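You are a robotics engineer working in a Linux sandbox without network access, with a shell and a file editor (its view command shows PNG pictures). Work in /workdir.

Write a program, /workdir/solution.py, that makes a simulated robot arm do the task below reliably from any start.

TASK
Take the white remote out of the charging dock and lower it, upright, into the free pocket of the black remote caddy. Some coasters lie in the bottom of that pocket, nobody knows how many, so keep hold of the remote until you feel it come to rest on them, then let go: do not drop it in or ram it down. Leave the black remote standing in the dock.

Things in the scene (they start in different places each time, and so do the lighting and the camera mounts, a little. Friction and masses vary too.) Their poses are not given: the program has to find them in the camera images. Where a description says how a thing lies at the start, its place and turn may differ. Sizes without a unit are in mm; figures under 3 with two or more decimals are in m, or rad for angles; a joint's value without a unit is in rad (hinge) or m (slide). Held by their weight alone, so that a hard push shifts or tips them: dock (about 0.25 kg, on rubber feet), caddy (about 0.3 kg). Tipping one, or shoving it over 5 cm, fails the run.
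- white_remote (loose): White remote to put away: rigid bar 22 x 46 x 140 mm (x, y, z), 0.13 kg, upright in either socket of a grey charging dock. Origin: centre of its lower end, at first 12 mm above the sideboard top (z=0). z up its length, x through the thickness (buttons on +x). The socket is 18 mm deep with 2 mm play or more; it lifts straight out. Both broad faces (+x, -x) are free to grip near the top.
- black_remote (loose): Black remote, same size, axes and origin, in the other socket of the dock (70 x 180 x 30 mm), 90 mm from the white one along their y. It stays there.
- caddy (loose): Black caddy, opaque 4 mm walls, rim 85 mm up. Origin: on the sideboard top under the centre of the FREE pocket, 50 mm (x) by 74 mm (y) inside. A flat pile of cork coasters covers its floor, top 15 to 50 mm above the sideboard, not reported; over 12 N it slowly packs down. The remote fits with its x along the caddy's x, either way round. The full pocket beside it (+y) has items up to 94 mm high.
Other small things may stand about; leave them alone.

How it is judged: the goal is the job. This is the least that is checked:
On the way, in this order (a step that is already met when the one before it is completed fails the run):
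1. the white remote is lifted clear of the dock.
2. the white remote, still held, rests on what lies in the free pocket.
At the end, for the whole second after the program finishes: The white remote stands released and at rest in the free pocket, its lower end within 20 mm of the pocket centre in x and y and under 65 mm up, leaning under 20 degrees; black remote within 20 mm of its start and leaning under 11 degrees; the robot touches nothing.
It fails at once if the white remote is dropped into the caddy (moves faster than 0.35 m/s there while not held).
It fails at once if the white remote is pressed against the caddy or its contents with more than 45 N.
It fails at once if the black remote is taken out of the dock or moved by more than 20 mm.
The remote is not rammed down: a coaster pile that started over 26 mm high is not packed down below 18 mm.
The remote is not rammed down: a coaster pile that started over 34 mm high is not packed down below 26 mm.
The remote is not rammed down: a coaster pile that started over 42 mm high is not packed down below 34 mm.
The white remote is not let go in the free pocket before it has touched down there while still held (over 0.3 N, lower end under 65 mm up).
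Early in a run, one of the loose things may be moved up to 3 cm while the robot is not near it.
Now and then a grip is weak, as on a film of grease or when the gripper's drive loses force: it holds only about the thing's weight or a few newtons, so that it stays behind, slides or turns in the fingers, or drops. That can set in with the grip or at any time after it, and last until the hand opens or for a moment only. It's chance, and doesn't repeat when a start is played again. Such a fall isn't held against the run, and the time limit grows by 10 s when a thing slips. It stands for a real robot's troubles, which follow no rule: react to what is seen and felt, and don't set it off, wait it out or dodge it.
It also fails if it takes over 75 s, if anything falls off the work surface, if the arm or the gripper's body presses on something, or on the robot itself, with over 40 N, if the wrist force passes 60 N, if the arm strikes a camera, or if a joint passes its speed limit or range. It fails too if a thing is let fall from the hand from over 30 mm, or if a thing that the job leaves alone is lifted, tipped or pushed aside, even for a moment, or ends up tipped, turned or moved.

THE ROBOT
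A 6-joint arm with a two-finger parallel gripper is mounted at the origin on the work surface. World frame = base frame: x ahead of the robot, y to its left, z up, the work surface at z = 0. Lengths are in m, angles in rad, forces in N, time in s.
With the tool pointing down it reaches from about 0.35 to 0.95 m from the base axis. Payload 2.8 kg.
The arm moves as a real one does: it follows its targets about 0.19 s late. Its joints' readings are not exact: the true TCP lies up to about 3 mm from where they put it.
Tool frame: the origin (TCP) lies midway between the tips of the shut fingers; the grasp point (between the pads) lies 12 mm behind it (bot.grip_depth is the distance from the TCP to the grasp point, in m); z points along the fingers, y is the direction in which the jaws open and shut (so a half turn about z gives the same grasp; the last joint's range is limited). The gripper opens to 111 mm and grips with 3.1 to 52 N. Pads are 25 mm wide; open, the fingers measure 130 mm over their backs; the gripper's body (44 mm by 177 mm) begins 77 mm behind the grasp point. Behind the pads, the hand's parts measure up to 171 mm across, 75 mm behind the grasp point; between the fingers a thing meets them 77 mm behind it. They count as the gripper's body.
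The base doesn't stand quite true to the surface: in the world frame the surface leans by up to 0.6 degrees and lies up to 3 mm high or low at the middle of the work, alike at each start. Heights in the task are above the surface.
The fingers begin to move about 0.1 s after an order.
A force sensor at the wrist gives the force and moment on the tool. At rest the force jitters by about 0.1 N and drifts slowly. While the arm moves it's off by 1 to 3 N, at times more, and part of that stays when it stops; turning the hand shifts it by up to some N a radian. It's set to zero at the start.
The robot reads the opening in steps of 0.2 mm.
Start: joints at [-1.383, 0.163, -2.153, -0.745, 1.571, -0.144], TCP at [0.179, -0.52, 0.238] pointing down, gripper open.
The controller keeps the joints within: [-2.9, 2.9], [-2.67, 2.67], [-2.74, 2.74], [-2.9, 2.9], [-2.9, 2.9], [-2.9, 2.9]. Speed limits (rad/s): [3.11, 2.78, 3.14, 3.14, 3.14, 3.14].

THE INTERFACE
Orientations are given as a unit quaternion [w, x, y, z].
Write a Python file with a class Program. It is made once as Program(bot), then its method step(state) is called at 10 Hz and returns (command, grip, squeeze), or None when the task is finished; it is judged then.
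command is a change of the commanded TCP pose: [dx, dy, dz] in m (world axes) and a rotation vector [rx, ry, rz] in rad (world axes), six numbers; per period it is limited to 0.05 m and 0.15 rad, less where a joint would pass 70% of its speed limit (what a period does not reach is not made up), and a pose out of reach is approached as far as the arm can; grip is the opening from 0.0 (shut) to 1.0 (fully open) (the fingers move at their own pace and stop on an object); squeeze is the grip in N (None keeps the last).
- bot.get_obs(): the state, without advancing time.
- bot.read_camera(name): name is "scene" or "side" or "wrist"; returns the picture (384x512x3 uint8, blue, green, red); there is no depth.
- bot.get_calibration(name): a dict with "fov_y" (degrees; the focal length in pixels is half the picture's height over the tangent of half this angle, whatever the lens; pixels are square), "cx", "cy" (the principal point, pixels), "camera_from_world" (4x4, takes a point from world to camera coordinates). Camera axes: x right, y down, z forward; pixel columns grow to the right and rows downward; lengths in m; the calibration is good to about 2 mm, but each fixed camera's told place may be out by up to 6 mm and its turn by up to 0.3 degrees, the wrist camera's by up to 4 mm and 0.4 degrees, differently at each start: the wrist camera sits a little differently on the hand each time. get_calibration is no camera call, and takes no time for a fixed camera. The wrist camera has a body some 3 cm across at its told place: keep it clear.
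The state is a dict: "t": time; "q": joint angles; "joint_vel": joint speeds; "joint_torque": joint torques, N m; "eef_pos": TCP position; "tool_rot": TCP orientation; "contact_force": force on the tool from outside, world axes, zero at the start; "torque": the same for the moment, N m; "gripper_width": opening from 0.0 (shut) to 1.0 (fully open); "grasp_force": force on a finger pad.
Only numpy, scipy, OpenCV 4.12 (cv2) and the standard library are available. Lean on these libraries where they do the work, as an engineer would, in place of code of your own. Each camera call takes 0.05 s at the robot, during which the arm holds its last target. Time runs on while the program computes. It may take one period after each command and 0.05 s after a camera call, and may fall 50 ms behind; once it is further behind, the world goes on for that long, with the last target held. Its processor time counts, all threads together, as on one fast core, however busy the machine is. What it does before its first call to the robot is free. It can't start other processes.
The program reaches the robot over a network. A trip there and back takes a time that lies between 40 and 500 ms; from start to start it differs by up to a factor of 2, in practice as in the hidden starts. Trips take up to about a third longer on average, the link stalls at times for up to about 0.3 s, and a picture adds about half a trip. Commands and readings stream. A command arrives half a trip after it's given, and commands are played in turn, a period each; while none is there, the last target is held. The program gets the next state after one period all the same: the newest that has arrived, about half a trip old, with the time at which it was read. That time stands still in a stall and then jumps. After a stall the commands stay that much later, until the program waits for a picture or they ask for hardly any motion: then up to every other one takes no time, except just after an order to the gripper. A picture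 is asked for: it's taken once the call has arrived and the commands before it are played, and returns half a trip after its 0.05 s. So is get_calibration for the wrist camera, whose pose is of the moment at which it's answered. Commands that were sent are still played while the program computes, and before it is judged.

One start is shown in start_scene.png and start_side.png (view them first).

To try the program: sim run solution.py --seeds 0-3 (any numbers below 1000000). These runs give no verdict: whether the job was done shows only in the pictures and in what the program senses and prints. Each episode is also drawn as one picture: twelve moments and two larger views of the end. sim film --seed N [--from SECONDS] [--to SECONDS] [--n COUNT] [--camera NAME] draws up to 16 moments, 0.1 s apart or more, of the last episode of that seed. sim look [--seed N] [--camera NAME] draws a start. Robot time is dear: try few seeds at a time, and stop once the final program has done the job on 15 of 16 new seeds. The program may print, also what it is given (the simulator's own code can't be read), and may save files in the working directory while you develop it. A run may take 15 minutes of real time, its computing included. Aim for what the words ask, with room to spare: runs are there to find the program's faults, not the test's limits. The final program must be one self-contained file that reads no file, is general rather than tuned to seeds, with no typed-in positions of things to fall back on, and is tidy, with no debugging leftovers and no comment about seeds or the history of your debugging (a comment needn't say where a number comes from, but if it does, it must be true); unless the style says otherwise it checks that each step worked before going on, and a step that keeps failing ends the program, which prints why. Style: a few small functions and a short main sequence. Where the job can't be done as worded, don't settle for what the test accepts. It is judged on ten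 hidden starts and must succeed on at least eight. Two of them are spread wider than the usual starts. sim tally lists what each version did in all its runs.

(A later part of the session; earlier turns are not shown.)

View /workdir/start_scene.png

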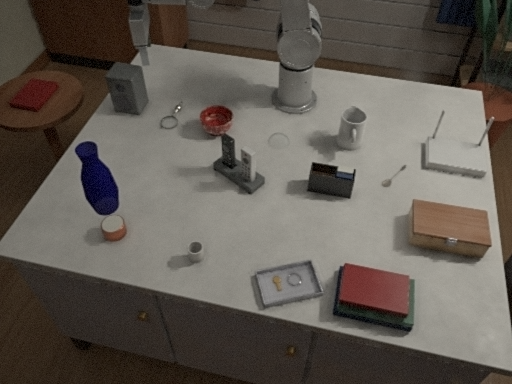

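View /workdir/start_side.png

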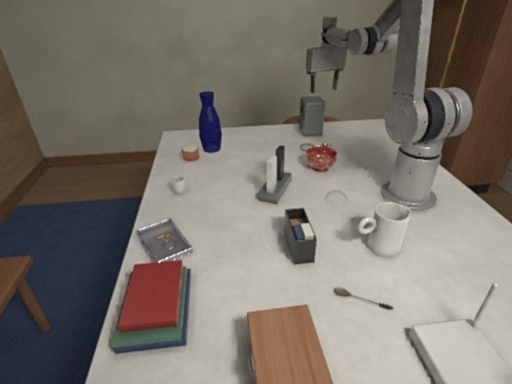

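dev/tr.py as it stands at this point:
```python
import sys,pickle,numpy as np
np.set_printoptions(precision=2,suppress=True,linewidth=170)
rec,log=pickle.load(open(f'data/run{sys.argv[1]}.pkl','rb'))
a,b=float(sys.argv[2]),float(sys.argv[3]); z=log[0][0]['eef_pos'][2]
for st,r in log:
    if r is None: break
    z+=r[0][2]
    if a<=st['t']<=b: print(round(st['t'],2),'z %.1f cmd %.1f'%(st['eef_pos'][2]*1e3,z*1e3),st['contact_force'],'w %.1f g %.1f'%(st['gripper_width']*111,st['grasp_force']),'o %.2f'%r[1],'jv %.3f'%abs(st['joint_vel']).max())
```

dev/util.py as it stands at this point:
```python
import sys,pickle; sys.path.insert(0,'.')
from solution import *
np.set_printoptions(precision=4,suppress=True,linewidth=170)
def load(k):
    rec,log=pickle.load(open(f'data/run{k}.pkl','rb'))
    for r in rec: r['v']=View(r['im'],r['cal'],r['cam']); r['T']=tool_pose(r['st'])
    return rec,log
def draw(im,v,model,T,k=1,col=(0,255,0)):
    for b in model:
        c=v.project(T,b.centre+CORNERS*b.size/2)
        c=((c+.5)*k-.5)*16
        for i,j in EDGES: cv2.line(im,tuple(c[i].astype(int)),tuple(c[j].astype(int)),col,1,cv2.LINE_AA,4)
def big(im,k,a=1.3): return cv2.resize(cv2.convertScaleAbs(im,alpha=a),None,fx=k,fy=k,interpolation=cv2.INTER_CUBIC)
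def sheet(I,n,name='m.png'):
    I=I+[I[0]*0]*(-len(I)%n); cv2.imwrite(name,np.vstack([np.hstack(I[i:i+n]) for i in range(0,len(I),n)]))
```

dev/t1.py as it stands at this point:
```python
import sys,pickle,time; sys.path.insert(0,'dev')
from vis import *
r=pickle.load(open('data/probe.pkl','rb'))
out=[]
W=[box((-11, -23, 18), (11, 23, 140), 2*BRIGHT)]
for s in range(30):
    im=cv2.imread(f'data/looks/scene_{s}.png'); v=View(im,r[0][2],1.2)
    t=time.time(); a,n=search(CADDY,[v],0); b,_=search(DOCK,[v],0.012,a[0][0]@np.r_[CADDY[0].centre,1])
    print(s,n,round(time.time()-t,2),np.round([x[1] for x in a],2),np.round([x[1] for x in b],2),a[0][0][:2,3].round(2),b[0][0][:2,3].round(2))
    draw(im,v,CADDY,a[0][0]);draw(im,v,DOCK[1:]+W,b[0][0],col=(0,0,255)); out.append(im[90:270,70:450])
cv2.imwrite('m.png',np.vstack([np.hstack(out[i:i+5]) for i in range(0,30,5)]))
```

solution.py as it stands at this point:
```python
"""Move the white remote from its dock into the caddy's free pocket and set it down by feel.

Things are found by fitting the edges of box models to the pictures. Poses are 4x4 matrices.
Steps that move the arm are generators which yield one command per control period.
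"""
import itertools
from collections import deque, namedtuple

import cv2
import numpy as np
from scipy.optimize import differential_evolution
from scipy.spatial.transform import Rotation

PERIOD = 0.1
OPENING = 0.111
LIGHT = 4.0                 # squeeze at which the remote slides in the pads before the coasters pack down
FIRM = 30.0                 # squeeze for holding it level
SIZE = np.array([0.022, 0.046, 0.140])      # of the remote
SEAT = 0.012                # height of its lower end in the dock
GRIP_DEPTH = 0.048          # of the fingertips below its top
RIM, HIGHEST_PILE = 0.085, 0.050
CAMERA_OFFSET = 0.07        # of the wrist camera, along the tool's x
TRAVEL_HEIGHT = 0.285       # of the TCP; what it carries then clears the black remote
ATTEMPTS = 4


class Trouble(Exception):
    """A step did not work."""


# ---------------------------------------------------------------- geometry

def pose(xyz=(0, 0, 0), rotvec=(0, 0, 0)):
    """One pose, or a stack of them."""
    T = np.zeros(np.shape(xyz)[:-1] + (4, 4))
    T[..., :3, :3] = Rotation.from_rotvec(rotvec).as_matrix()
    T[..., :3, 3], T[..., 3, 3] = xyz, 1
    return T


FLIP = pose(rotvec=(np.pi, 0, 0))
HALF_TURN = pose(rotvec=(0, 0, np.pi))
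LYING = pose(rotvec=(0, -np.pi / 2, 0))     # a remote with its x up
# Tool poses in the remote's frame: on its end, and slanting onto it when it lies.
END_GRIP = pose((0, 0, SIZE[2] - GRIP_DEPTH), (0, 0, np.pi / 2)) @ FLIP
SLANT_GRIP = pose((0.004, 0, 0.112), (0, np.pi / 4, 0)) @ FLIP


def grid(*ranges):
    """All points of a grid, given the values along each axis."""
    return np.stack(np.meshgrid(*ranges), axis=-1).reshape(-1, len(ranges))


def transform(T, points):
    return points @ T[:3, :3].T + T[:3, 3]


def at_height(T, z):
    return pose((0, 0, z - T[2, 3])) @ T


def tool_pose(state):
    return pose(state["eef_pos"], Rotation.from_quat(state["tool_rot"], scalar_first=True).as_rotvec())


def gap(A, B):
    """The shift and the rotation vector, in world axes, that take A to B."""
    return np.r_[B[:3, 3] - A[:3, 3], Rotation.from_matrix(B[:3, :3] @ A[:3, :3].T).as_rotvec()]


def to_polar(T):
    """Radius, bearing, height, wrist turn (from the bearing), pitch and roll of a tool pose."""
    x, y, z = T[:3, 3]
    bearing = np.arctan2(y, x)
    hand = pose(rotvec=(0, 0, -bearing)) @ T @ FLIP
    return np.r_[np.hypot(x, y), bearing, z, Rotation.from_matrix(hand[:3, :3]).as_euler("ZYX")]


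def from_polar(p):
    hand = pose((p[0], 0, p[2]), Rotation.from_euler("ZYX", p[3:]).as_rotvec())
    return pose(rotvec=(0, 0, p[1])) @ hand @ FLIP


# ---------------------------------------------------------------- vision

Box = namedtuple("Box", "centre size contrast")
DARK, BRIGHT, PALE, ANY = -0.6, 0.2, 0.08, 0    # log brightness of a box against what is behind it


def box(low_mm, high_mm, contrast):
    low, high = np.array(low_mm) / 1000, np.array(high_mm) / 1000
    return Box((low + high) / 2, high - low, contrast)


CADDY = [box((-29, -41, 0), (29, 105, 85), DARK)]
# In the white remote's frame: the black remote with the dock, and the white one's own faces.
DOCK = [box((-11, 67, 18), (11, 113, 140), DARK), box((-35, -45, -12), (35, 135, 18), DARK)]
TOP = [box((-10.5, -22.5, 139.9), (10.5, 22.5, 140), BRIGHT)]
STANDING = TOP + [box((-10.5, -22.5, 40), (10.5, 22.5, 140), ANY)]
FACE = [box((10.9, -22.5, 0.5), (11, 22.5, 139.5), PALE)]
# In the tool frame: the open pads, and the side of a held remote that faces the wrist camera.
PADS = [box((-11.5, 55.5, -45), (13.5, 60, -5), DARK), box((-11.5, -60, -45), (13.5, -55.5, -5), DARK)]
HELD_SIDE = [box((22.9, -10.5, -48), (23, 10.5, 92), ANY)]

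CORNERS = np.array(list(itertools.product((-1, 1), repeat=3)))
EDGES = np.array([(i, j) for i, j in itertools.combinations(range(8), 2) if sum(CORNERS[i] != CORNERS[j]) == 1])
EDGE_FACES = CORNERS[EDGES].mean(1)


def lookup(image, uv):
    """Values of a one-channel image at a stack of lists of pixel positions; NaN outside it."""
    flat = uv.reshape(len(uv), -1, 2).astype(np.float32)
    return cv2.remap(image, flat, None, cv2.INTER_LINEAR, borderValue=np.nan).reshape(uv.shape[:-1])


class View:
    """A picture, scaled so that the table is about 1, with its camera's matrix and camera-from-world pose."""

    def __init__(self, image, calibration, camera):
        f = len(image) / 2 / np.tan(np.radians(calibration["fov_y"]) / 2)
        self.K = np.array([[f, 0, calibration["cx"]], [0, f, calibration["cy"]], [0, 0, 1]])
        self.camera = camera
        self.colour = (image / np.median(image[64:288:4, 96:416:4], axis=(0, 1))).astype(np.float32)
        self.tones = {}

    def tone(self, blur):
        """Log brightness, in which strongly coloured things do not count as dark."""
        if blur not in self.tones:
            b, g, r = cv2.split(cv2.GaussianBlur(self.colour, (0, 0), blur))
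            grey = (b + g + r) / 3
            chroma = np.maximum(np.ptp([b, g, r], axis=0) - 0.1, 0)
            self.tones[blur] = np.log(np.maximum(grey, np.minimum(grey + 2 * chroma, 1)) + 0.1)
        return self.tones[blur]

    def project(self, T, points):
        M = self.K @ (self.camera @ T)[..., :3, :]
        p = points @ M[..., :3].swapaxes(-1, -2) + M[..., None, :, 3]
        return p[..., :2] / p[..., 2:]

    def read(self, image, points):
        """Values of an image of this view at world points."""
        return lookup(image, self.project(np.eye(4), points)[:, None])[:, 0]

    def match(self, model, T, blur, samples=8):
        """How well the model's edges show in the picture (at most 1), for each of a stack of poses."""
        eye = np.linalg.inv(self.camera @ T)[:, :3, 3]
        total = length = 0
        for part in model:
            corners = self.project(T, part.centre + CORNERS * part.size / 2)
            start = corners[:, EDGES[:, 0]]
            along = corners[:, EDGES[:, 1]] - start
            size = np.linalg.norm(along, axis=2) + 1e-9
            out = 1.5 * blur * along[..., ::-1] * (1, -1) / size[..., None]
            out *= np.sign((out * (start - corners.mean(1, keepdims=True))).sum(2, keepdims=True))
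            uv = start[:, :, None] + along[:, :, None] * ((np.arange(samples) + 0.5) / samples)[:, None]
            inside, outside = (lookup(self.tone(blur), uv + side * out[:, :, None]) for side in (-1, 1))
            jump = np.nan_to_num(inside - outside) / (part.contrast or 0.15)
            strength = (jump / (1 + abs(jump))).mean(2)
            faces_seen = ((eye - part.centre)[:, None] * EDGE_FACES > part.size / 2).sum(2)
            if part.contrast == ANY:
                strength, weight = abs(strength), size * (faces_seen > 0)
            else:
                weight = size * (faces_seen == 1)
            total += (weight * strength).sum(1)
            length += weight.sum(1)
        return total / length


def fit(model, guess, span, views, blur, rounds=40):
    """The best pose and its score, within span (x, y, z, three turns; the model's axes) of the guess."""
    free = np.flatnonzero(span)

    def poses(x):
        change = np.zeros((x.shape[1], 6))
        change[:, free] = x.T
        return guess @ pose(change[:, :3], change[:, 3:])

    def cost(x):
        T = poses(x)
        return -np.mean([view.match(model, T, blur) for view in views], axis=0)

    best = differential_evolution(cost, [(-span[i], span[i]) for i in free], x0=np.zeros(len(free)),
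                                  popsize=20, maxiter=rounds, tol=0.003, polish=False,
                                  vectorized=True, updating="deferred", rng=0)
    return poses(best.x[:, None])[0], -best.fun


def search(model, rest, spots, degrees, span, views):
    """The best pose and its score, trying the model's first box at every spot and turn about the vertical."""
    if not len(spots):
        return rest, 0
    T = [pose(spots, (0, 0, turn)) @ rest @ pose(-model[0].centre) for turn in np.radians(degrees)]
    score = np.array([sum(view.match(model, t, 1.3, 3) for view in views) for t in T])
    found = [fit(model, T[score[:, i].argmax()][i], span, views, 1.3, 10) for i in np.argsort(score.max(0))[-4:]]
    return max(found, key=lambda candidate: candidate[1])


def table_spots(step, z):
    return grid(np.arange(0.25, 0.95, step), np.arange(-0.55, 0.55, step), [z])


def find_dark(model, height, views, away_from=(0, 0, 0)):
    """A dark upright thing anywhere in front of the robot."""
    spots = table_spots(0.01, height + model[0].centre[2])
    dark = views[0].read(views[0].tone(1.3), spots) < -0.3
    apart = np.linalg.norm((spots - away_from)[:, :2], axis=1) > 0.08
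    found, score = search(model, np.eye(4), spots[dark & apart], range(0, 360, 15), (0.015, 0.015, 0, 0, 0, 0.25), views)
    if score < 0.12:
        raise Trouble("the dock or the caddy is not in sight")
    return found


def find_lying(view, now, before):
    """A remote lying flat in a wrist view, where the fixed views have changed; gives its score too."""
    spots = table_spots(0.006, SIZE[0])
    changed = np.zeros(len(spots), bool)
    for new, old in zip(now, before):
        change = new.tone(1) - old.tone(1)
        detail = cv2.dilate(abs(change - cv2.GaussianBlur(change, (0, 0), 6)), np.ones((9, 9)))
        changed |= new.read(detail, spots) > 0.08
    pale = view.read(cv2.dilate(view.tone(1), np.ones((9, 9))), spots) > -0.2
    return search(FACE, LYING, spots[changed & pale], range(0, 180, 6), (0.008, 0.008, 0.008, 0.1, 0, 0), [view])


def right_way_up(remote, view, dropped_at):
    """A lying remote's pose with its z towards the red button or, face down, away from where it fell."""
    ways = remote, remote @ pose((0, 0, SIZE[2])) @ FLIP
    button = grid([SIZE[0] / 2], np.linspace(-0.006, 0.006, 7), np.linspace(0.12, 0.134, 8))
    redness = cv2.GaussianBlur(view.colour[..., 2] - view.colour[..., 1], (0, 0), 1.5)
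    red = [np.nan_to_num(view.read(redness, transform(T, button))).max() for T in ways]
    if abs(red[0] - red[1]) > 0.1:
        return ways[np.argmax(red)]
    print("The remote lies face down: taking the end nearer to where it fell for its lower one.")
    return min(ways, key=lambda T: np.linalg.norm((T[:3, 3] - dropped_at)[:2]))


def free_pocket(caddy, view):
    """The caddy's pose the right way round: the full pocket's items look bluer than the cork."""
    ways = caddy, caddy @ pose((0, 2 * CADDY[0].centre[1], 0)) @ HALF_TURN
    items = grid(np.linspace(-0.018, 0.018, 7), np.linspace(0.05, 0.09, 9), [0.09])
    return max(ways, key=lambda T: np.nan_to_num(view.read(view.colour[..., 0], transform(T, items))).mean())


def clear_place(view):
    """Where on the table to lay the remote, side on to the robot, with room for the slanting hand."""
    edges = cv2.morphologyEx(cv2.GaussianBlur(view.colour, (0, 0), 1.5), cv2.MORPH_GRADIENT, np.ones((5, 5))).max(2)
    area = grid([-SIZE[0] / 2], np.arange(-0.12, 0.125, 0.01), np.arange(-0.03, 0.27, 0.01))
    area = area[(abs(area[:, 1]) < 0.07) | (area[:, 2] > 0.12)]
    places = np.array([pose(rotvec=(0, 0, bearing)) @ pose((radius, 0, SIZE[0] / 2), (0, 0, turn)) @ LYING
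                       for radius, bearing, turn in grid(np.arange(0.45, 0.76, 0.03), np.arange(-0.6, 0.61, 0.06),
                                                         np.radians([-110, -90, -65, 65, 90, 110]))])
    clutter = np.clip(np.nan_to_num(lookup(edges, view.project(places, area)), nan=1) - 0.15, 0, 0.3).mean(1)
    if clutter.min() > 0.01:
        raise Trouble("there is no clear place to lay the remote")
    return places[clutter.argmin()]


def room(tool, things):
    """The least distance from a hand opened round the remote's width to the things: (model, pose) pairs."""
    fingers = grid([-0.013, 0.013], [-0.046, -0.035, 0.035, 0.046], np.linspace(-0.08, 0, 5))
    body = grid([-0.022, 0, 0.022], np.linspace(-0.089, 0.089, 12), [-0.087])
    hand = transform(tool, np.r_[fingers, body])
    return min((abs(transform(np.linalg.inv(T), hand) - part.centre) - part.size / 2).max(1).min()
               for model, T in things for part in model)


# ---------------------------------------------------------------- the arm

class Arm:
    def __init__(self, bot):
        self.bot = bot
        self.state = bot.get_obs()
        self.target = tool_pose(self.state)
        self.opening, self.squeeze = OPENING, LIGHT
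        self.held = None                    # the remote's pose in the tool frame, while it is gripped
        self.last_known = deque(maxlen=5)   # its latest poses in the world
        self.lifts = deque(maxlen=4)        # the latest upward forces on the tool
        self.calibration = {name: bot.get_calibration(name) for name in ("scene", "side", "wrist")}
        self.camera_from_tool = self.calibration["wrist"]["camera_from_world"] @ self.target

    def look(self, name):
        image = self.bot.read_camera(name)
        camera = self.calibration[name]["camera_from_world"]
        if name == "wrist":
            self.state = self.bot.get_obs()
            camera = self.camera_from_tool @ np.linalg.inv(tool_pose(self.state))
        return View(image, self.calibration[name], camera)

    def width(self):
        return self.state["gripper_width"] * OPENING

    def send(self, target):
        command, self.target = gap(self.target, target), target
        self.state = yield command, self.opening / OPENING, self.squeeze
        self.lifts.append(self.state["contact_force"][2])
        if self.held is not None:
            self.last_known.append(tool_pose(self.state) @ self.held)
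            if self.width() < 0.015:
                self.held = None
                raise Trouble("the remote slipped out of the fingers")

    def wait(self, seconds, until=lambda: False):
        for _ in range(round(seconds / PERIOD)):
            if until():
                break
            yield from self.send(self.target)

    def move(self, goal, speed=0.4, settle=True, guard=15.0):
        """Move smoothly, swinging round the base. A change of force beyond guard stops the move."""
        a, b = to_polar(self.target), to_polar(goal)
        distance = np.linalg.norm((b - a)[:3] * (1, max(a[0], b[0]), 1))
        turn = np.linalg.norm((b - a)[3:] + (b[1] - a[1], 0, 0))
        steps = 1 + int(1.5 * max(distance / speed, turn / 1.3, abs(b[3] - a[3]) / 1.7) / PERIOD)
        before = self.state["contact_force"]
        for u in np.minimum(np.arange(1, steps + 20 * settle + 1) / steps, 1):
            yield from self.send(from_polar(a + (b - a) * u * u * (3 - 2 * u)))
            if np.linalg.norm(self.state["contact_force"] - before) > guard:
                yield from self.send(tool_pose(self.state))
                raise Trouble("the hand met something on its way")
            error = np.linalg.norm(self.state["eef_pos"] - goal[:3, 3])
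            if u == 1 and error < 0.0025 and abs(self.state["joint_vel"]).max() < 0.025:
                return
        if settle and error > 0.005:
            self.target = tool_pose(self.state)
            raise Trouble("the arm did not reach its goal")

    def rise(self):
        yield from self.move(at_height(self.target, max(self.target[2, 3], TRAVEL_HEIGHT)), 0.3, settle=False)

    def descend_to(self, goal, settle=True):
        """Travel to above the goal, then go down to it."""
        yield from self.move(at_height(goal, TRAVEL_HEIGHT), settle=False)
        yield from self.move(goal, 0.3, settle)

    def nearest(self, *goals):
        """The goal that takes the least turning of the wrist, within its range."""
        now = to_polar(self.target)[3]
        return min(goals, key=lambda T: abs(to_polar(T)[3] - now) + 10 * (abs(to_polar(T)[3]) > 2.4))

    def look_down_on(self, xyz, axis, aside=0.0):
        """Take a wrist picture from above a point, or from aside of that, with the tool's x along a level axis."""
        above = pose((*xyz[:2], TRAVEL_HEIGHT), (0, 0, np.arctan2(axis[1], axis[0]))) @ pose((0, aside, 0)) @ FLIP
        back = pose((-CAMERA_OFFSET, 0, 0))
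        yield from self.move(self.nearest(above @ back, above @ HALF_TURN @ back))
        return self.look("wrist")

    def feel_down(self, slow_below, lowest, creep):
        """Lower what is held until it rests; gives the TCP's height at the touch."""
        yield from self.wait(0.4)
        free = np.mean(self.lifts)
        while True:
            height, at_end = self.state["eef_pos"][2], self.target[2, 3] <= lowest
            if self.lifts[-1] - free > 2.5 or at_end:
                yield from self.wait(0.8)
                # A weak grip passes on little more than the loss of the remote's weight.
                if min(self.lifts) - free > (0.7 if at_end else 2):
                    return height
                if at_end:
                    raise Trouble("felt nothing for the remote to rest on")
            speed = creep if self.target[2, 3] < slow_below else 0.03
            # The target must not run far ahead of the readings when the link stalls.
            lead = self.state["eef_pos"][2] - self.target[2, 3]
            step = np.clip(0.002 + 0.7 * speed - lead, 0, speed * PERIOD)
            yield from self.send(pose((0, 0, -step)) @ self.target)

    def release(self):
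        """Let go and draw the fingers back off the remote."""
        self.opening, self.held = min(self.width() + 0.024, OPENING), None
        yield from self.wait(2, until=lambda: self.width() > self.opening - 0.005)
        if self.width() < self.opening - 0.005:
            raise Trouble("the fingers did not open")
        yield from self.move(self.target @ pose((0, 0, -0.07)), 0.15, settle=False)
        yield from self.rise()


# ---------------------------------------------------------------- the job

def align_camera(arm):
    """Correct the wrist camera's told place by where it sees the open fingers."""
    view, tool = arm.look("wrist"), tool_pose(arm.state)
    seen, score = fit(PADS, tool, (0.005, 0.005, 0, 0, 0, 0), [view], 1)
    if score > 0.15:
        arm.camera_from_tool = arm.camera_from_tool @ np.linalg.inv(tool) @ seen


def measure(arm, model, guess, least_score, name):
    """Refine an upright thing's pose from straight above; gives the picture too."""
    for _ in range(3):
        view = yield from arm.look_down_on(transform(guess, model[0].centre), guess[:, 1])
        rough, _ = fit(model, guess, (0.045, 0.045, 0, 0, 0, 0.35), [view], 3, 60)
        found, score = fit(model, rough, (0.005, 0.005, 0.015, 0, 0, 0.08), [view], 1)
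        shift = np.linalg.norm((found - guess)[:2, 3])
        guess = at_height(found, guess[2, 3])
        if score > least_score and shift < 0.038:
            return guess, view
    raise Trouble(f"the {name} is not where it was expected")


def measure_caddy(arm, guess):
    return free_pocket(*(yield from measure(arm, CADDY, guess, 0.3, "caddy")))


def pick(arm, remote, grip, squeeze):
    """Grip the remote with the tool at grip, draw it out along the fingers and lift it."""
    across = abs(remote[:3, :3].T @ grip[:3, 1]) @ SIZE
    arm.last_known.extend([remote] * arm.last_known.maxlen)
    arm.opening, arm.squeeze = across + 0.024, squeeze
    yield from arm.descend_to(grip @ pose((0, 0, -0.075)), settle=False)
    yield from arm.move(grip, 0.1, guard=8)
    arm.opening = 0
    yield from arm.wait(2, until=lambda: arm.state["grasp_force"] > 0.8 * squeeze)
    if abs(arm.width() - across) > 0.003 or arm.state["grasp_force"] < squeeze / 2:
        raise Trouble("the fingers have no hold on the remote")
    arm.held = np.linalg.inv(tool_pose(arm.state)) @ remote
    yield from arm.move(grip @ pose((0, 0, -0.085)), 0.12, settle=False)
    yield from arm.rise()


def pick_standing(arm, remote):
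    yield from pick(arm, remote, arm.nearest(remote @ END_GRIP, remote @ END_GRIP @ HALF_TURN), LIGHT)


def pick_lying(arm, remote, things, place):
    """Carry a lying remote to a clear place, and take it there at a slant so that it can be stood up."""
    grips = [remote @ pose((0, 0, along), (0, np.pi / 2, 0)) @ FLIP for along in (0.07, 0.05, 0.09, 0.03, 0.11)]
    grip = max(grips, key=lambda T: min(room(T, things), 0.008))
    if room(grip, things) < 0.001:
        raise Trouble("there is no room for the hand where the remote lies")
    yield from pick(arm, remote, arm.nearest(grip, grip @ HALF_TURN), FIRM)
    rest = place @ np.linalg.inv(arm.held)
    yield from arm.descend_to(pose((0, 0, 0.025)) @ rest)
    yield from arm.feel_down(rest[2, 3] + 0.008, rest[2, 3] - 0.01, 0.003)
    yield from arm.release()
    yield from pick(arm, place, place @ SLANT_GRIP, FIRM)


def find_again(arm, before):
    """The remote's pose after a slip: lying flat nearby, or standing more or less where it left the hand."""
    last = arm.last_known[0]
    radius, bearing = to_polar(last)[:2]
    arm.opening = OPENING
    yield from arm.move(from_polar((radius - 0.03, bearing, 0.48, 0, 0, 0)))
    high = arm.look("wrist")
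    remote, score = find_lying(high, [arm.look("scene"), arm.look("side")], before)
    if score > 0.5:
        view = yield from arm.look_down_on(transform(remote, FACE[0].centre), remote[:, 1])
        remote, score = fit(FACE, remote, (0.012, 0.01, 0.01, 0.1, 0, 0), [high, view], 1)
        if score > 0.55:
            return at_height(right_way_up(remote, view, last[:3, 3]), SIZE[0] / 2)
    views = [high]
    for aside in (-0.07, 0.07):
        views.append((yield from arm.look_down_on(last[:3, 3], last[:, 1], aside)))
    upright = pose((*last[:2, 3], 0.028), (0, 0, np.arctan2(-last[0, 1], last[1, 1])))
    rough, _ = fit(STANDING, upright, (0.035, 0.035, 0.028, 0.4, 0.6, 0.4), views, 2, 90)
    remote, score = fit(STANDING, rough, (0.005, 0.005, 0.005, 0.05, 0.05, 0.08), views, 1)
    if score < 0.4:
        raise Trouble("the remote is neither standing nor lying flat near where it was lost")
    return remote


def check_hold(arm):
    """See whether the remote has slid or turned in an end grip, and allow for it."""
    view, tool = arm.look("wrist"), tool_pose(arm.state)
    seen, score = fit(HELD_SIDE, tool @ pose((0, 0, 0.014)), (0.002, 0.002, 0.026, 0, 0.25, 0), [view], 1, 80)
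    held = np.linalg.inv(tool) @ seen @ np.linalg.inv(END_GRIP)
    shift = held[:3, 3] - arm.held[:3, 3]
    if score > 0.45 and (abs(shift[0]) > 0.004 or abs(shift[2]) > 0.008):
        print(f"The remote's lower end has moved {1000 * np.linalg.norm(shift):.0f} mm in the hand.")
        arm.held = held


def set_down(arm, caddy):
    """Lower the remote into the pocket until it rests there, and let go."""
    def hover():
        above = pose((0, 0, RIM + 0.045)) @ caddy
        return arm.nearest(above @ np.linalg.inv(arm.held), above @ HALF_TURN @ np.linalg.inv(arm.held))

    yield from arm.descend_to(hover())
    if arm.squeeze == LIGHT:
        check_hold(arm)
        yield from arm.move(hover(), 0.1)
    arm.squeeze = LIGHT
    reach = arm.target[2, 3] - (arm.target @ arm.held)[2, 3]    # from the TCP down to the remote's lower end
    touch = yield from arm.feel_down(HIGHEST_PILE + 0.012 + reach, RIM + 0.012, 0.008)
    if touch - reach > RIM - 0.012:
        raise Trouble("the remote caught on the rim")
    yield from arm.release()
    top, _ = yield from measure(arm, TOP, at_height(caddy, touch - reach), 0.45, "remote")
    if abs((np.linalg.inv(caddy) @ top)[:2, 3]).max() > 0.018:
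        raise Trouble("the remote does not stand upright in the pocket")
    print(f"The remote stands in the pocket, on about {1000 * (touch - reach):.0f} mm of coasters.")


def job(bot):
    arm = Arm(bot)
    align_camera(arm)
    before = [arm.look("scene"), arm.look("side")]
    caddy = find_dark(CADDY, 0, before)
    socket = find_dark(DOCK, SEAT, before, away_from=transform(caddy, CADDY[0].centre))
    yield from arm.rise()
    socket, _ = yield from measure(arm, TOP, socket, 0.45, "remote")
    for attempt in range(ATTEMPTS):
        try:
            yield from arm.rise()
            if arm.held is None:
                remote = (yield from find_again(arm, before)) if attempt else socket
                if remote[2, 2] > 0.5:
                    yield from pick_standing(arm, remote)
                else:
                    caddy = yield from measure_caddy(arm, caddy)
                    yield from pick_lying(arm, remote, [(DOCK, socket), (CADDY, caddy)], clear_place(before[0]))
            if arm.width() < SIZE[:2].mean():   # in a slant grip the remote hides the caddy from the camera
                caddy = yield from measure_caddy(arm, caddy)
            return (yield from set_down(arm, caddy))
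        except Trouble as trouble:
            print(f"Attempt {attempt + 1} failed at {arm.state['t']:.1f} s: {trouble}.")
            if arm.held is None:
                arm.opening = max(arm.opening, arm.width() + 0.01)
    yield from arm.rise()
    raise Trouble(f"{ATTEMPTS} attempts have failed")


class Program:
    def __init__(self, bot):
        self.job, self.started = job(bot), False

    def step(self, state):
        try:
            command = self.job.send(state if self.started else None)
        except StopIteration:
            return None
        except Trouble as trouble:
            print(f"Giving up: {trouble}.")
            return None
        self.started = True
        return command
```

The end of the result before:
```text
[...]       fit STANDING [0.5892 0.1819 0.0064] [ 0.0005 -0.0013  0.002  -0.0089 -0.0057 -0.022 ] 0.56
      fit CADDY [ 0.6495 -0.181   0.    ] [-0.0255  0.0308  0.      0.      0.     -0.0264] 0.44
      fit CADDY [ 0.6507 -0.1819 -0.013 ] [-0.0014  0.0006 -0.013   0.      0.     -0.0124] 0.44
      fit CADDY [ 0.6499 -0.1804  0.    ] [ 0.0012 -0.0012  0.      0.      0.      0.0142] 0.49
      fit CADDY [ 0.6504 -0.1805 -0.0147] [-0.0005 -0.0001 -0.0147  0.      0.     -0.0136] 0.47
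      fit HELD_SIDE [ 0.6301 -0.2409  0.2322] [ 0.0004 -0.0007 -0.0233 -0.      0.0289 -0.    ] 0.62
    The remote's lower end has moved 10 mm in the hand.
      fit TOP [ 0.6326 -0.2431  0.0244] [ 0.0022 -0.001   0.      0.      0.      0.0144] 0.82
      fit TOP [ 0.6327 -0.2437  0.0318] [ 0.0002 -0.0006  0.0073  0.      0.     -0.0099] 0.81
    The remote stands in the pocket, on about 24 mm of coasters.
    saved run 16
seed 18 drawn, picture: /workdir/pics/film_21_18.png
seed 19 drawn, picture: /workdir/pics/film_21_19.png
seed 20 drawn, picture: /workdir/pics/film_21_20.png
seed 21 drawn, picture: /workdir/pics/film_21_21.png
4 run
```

```bash
cd /workdir; python3 dev/tr.py 16 8.5 13; echo; python3 dev/tr.py 16 41.5 47; sim film --seed 21 --from 9 --to 27 --n 16 --camera wrist
```

View /workdir/pics/film_21_21.png

```text
8.53 z 159.4 cmd 105.5 [-0.31  0.14  1.41] w 46.0 g 0.0 o 0.41 jv 0.242
8.65 z 148.1 cmd 104.0 [ 0.03 -0.39 -1.26] w 46.0 g 0.0 o 0.41 jv 0.257
8.73 z 140.3 cmd 104.0 [-0.39  0.12 -1.29] w 46.0 g 0.0 o 0.41 jv 0.257
8.9 z 125.4 cmd 104.0 [-0.29 -0.27  0.54] w 46.0 g 0.0 o 0.41 jv 0.229
8.98 z 118.8 cmd 104.0 [0.39 0.84 0.32] w 46.0 g 0.0 o 0.41 jv 0.199
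9.08 z 112.3 cmd 104.0 [ 0.85 -0.91 -0.92] w 46.0 g 0.0 o 0.41 jv 0.155
9.15 z 109.0 cmd 104.0 [0.82 1.   0.44] w 46.0 g 0.0 o 0.41 jv 0.115
9.28 z 105.4 cmd 104.0 [0.16 0.13 0.04] w 46.0 g 0.0 o 0.41 jv 0.043
9.4 z 105.1 cmd 104.0 [0.2  0.18 0.01] w 46.0 g 0.0 o 0.00 jv 0.016
9.47 z 105.2 cmd 104.0 [0.17 0.01 0.45] w 46.0 g 0.0 o 0.00 jv 0.005
9.57 z 105.3 cmd 104.0 [ 0.22 -0.16  0.06] w 46.0 g 0.0 o 0.00 jv 0.002
9.67 z 105.3 cmd 104.0 [ 0.31 -0.18  0.4 ] w 46.0 g 0.0 o 0.00 jv 0.002
9.77 z 105.3 cmd 104.0 [0.24 0.03 0.36] w 46.0 g 0.0 o 0.00 jv 0.003
9.88 z 104.9 cmd 104.0 [ 0.26  0.16 -0.3 ] w 44.0 g 0.0 o 0.00 jv 0.009
10.0 z 104.4 cmd 104.0 [ 0.67 -0.11  0.05] w 31.6 g 0.0 o 0.00 jv 0.004
10.1 z 104.3 cmd 106.0 [0.17 0.49 0.3 ] w 22.1 g 4.0 o 0.00 jv 0.008
10.18 z 104.3 cmd 111.4 [0.19 0.4  0.24] w 22.1 g 4.0 o 0.00 jv 0.002
10.29 z 104.3 cmd 119.5 [-0.35  0.47  0.41] w 22.1 g 4.0 o 0.00 jv 0.005
10.39 z 104.3 cmd 129.5 [-0.44  0.63  0.05] w 22.1 g 4.0 o 0.00 jv 0.004
10.46 z 104.3 cmd 140.7 [-0.47  0.64  0.07] w 22.1 g 4.0 o 0.00 jv 0.003
10.57 z 104.2 cmd 152.3 [-0.5   0.72  0.22] w 22.1 g 4.0 o 0.00 jv 0.002
10.69 z 104.3 cmd 163.5 [-0.43  0.58 -0.86] w 22.1 g 3.9 o 0.00 jv 0.017
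10.79 z 106.0 cmd 173.5 [ 0.09  0.46 -0.54] w 21.9 g 4.0 o 0.00 jv 0.207
10.89 z 113.4 cmd 181.6 [ 0.54  0.25 -1.08] w 21.9 g 4.0 o 0.00 jv 0.248
10.97 z 121.5 cmd 187.0 [-1.34 -0.41 -1.07] w 21.9 g 4.0 o 0.00 jv 0.286
11.09 z 137.8 cmd 189.0 [ 0.75 -0.44 -0.32] w 21.9 g 4.0 o 0.00 jv 0.309
11.18 z 147.8 cmd 199.0 [ 0.86 -0.9  -1.61] w 21.4 g 3.7 o 0.00 jv 0.317
11.28 z 159.1 cmd 207.9 [ 0.74 -0.79 -1.26] w 3.3 g 0.0 o 0.12 jv 0.302
11.4 z 172.0 cmd 229.3 [-0.14  0.29 -0.02] w 0.4 g 0.0 o 0.12 jv 0.270
11.5 z 180.5 cmd 254.7 [-1.46  0.63 -0.69] w 0.4 g 0.0 o 0.12 jv 0.207
11.59 z 185.8 cmd 276.1 [-0.05  1.14  0.39] w 0.4 g 0.0 o 0.12 jv 0.133
11.65 z 187.8 cmd 285.0 [-0.09  0.56 -0.97] w 0.4 g 0.0 o 0.12 jv 0.170
11.8 z 196.5 cmd 290.5 [ 0.06 -0.77  0.86] w 4.0 g 0.0 o 1.00 jv 0.255
11.9 z 207.8 cmd 305.3 [-0.46  0.21 -2.15] w 11.7 g 0.0 o 1.00 jv 0.456
11.97 z 220.6 cmd 327.1 [-0.87  0.65  0.  ] w 13.0 g 0.0 o 1.00 jv 0.589
12.09 z 247.2 cmd 353.6 [0.22 0.53 1.5 ] w 13.3 g 0.0 o 1.00 jv 0.624
12.2 z 270.7 cmd 382.5 [-1.03  0.77  0.15] w 13.3 g 0.0 o 1.00 jv 0.434
12.28 z 282.1 cmd 411.4 [-0.83 -0.55  1.09] w 15.3 g 0.0 o 1.00 jv 0.301
12.39 z 290.5 cmd 437.9 [ 1.07 -0.55  0.06] w 26.8 g 0.0 o 1.00 jv 0.395
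12.5 z 303.1 cmd 459.7 [-1.45 -1.17 -0.8 ] w 39.8 g 0.0 o 1.00 jv 0.722
12.59 z 321.0 cmd 474.5 [ 0.18  0.5  -0.32] w 51.1 g 0.0 o 1.00 jv 0.953
12.68 z 344.1 cmd 480.0 [-2.03  2.25  0.02] w 62.3 g 0.0 o 1.00 jv 1.118
12.73 z 357.9 cmd 480.0 [1.22 0.98 0.46] w 68.5 g 0.0 o 1.00 jv 1.169
12.88 z 401.0 cmd 480.0 [ 2.64 -1.61  0.07] w 86.9 g 0.0 o 1.00 jv 1.188
13.0 z 432.3 cmd 480.0 [-1.57 -1.91  0.89] w 101.3 g 0.0 o 1.00 jv 1.047

41.54 z 130.6 cmd 124.8 [ 0.25 -0.38 -1.54] w 21.9 g 4.0 o 0.00 jv 0.021
41.67 z 129.6 cmd 124.0 [-0.17  0.32 -1.38] w 21.9 g 4.0 o 0.00 jv 0.019
41.77 z 128.8 cmd 123.2 [-0.38 -0.11 -1.64] w 21.9 g 4.0 o 0.00 jv 0.020
41.88 z 127.9 cmd 122.4 [-0.14 -0.55 -1.72] w 21.9 g 4.0 o 0.00 jv 0.019
41.96 z 127.3 cmd 121.6 [ 0.34 -0.22 -1.22] w 21.9 g 4.0 o 0.00 jv 0.018
42.08 z 126.4 cmd 120.8 [ 0.22 -0.68 -1.02] w 21.9 g 4.0 o 0.00 jv 0.019
42.17 z 125.5 cmd 120.0 [-0.45  0.11 -1.08] w 21.9 g 4.0 o 0.00 jv 0.021
42.27 z 124.8 cmd 119.2 [-0.01  0.03 -0.77] w 21.9 g 4.0 o 0.00 jv 0.019
42.34 z 124.2 cmd 118.4 [-0.07  0.27 -1.07] w 21.9 g 4.0 o 0.00 jv 0.023
42.43 z 123.5 cmd 117.6 [-0.25  0.39 -0.94] w 21.9 g 4.0 o 0.00 jv 0.021
42.53 z 122.7 cmd 116.8 [-0.03 -0.26 -1.5 ] w 21.9 g 4.0 o 0.00 jv 0.017
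42.67 z 121.6 cmd 116.0 [ 0.25 -0.14 -1.44] w 21.9 g 4.0 o 0.00 jv 0.018
42.77 z 120.7 cmd 115.2 [ 0.01 -0.01 -1.06] w 21.9 g 4.0 o 0.00 jv 0.021
42.84 z 120.2 cmd 114.4 [ 0.14 -0.16 -1.47] w 21.9 g 4.0 o 0.00 jv 0.019
42.91 z 119.7 cmd 113.6 [-0.09  0.02 -1.3 ] w 21.9 g 4.0 o 0.00 jv 0.019
43.08 z 118.3 cmd 112.8 [-0.1  -0.27 -1.39] w 21.9 g 4.0 o 0.00 jv 0.019
43.16 z 117.7 cmd 112.0 [-0.   -0.23 -1.55] w 21.9 g 4.0 o 0.00 jv 0.016
43.26 z 116.9 cmd 111.2 [-0.33  0.13 -1.28] w 21.9 g 4.0 o 0.00 jv 0.019
43.34 z 116.2 cmd 110.4 [ 0.09  0.05 -1.13] w 21.9 g 4.0 o 0.00 jv 0.024
43.48 z 115.2 cmd 109.6 [ 0.33  0.01 -1.11] w 21.9 g 4.0 o 0.00 jv 0.018
43.57 z 114.4 cmd 108.8 [-0.29  0.29 -1.38] w 21.9 g 4.0 o 0.00 jv 0.018
43.67 z 113.5 cmd 108.0 [ 0.02  0.33 -0.95] w 21.9 g 4.0 o 0.00 jv 0.018
43.77 z 112.8 cmd 107.2 [-0.28 -0.04 -1.78] w 21.9 g 4.0 o 0.00 jv 0.019
43.88 z 112.0 cmd 106.4 [-0.2  -0.15 -1.36] w 21.9 g 4.0 o 0.00 jv 0.018
43.97 z 111.2 cmd 105.6 [ 0.17  0.15 -1.02] w 21.9 g 4.0 o 0.00 jv 0.019
44.08 z 110.4 cmd 104.8 [ 0.57  0.1  -1.26] w 21.9 g 4.0 o 0.00 jv 0.018
44.17 z 109.5 cmd 104.0 [-0.23  0.11 -1.77] w 21.9 g 4.0 o 0.00 jv 0.018
44.23 z 109.2 cmd 103.2 [-0.33  0.05 -1.38] w 21.9 g 4.0 o 0.00 jv 0.020
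44.36 z 108.1 cmd 102.4 [ 0.14 -0.18 -1.58] w 21.9 g 4.0 o 0.00 jv 0.019
44.46 z 107.3 cmd 101.6 [-0.05  0.27 -0.05] w 21.9 g 4.0 o 0.00 jv 0.028
44.56 z 107.1 cmd 101.6 [-0.06  0.74  5.47] w 22.1 g 4.0 o 0.00 jv 0.026
44.64 z 107.0 cmd 101.6 [-0.22  1.72  7.69] w 22.1 g 4.0 o 0.00 jv 0.029
44.73 z 106.6 cmd 101.6 [-0.6   1.48  7.72] w 22.1 g 4.0 o 0.00 jv 0.017
44.82 z 106.0 cmd 101.6 [-1.41  0.93  7.8 ] w 22.1 g 4.0 o 0.00 jv 0.020
44.98 z 104.8 cmd 101.6 [-1.4   0.77  7.83] w 22.1 g 4.0 o 0.00 jv 0.018
45.02 z 104.4 cmd 101.6 [-2.03  0.47  7.98] w 22.3 g 4.0 o 0.00 jv 0.014
45.13 z 103.9 cmd 101.6 [-1.59  0.25  7.67] w 22.3 g 4.0 o 0.00 jv 0.008
45.27 z 103.8 cmd 101.6 [-1.71  0.56  7.99] w 22.3 g 4.0 o 0.00 jv 0.002
45.38 z 103.8 cmd 101.6 [-1.91  0.48  7.81] w 22.3 g 4.0 o 0.42 jv 0.003
45.46 z 103.8 cmd 101.6 [-1.82  0.58  7.9 ] w 22.3 g 4.0 o 0.42 jv 0.003
45.54 z 103.8 cmd 101.6 [-1.84  0.44  7.88] w 22.3 g 4.0 o 0.42 jv 0.003
45.66 z 103.9 cmd 101.6 [-1.69  0.49  7.76] w 22.3 g 4.0 o 0.42 jv 0.003
45.77 z 103.8 cmd 101.6 [-1.87  0.56  7.86] w 22.3 g 4.0 o 0.42 jv 0.001
45.88 z 103.3 cmd 101.6 [ 1.17 -0.15 -0.49] w 25.6 g 0.0 o 0.42 jv 0.018
45.93 z 102.7 cmd 101.6 [-0.2  -0.01 -0.11] w 31.6 g 0.0 o 0.42 jv 0.008
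46.08 z 102.3 cmd 104.6 [-0.11  0.13 -0.08] w 44.9 g 0.0 o 0.42 jv 0.002
46.16 z 102.2 cmd 112.6 [-0.37 -0.02  0.11] w 46.0 g 0.0 o 0.42 jv 0.002
46.25 z 102.2 cmd 123.8 [0.07 0.09 0.25] w 46.2 g 0.0 o 0.42 jv 0.002
46.38 z 102.3 cmd 136.6 [-0.18  0.09  0.15] w 46.4 g 0.0 o 0.42 jv 0.004
46.48 z 102.2 cmd 149.5 [ 0.1  -0.02 -0.07] w 46.4 g 0.0 o 0.42 jv 0.004
46.58 z 102.2 cmd 160.7 [-0.15 -0.2   0.23] w 46.4 g 0.0 o 0.42 jv 0.004
46.67 z 101.4 cmd 168.6 [ 0.4   0.48 -0.2 ] w 46.4 g 0.0 o 0.42 jv 0.154
46.76 z 104.1 cmd 171.6 [-0.64 -0.25 -0.52] w 46.4 g 0.0 o 0.42 jv 0.207
46.86 z 114.6 cmd 180.0 [-0.7  -1.08 -0.53] w 46.4 g 0.0 o 0.42 jv 0.276
46.98 z 132.8 cmd 201.0 [-0.09 -0.18  1.06] w 46.4 g 0.0 o 0.42 jv 0.303
picture: /workdir/pics/part_0_21.png
```

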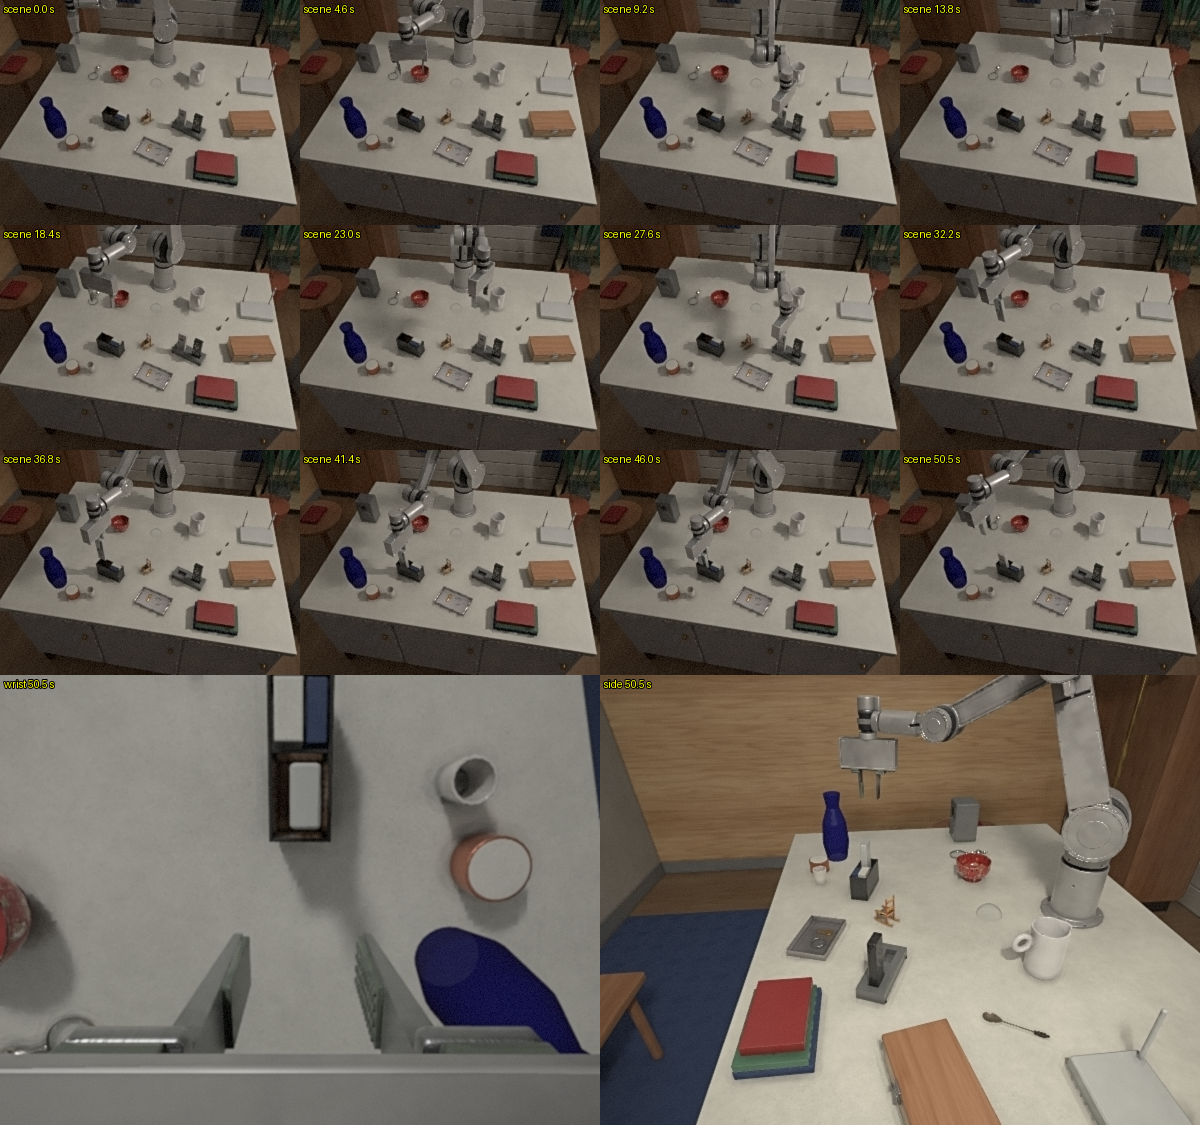

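```bash
cd /workdir; python3 - <<'E'
s=open('solution.py').read()
def rep(a,b):
    global s
    assert s.count(a)==1,a
    s=s.replace(a,b)
rep("GRIP_DEPTH = 0.048 ","GRIP_DEPTH = 0.044 ")
rep("box((22.9, -10.5, -48), (23, 10.5, 92), ANY)","box((22.9, -10.5, -44), (23, 10.5, 96), ANY)")
rep("RIM + 0.012, 0.008)","RIM + 0.010, 0.008)")
rep("import itertools\n","import copy\nimport itertools\n")
rep('''    def project(self, T, points):''','''    def whiteness(self):
        """The same view, with all that is dark or coloured made one even grey."""
        view = copy.copy(self)
        view.colour, view.tones = np.maximum(self.colour.min(2, keepdims=True), 0.5).repeat(3, 2), {}
        return view

    def project(self, T, points):''')
rep("find_lying(high, [","find_lying(high.whiteness(), [")
rep("(0.012, 0.01, 0.01, 0.1, 0, 0), [high, view], 1)","(0.012, 0.01, 0.01, 0.1, 0, 0), [high.whiteness(), view.whiteness()], 1)")
open('solution.py','w').write(s)
E
cat > dev/t7.py <<'E'
from util import *
import time
for k in list(range(6,13))+[16]:
    rec,log=load(k); t=time.time()
    i=-5 if k<16 else 4
    T,s=find_lying(rec[i]['v'].whiteness(),[rec[i+1]['v'],rec[i+2]['v']],[rec[1]['v'],rec[2]['v']])
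    print(k,round(s,2),transform(T,FACE[0].centre),round(time.time()-t,2))
    if s>.5: print('    top dir',right_way_up(T,rec[-1]['v'],np.zeros(3))[:3,2])
    try: P=clear_place(rec[1]['v']); print('    place',P[:3,3],P[:3,2])
    except Trouble as e: print(e)
E
python3 dev/t7.py
cat > dev/t8.py <<'E'
from util import *
import solution
r=load(0)[0][1]; I=[]
for s in range(30):
    im=cv2.imread(f'data/looks/scene_{s}.png'); v=View(im,r['cal'],r['cam'])
    try:
        P=clear_place(v); draw(im,v,[box((-11,-23,0),(11,23,140),0),box((-11,-90,150),(-10,90,230),0)],P)
    except Trouble as e: print(s,e)
    I.append(im[90:290,70:450])
sheet(I,5)
E
python3 dev/t8.py
```

View /workdir/m.png

```text
6 0.38 [0.5989 0.244  0.0167] 0.25
    place [ 0.7148 -0.0862  0.011 ] [-0.3111  0.9504  0.    ]
7 0.45 [0.8081 0.1899 0.0156] 0.38
    place [ 0.5245 -0.1284  0.011 ] [ 0.1088 -0.9941  0.    ]
8 0.65 [0.6812 0.1882 0.0154] 0.37
    top dir [ 0.6943  0.7197 -0.    ]
    place [ 0.4704 -0.3218  0.011 ] [0.8129 0.5824 0.    ]
9 0.73 [ 0.6462 -0.1581  0.0141] 0.43
    top dir [-0.7722 -0.6354  0.    ]
    place [0.386  0.2314 0.011 ] [-0.5141  0.8577  0.    ]
10 0.35 [ 0.5452 -0.3413  0.0281] 0.5
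    place [0.6255 0.0754 0.011 ] [ 0.1197 -0.9928  0.    ]
11 0.68 [ 0.4857 -0.2689  0.0194] 0.3
    top dir [-0.5489  0.8359 -0.    ]
    place [ 0.4371 -0.107   0.011 ] [-0.1951  0.9808  0.    ]
12 0.72 [0.4897 0.1486 0.0147] 0.4
The remote lies face down: taking the end nearer to where it fell for its lower one.
    top dir [-0.1734  0.9848 -0.    ]
    place [ 0.5695 -0.3896  0.011 ] [0.1629 0.9866 0.    ]
16 0.25 [ 0.6099 -0.182   0.0205] 0.33
    place [ 0.52   -0.3557  0.011 ] [-0.5646 -0.8253  0.    ]
```

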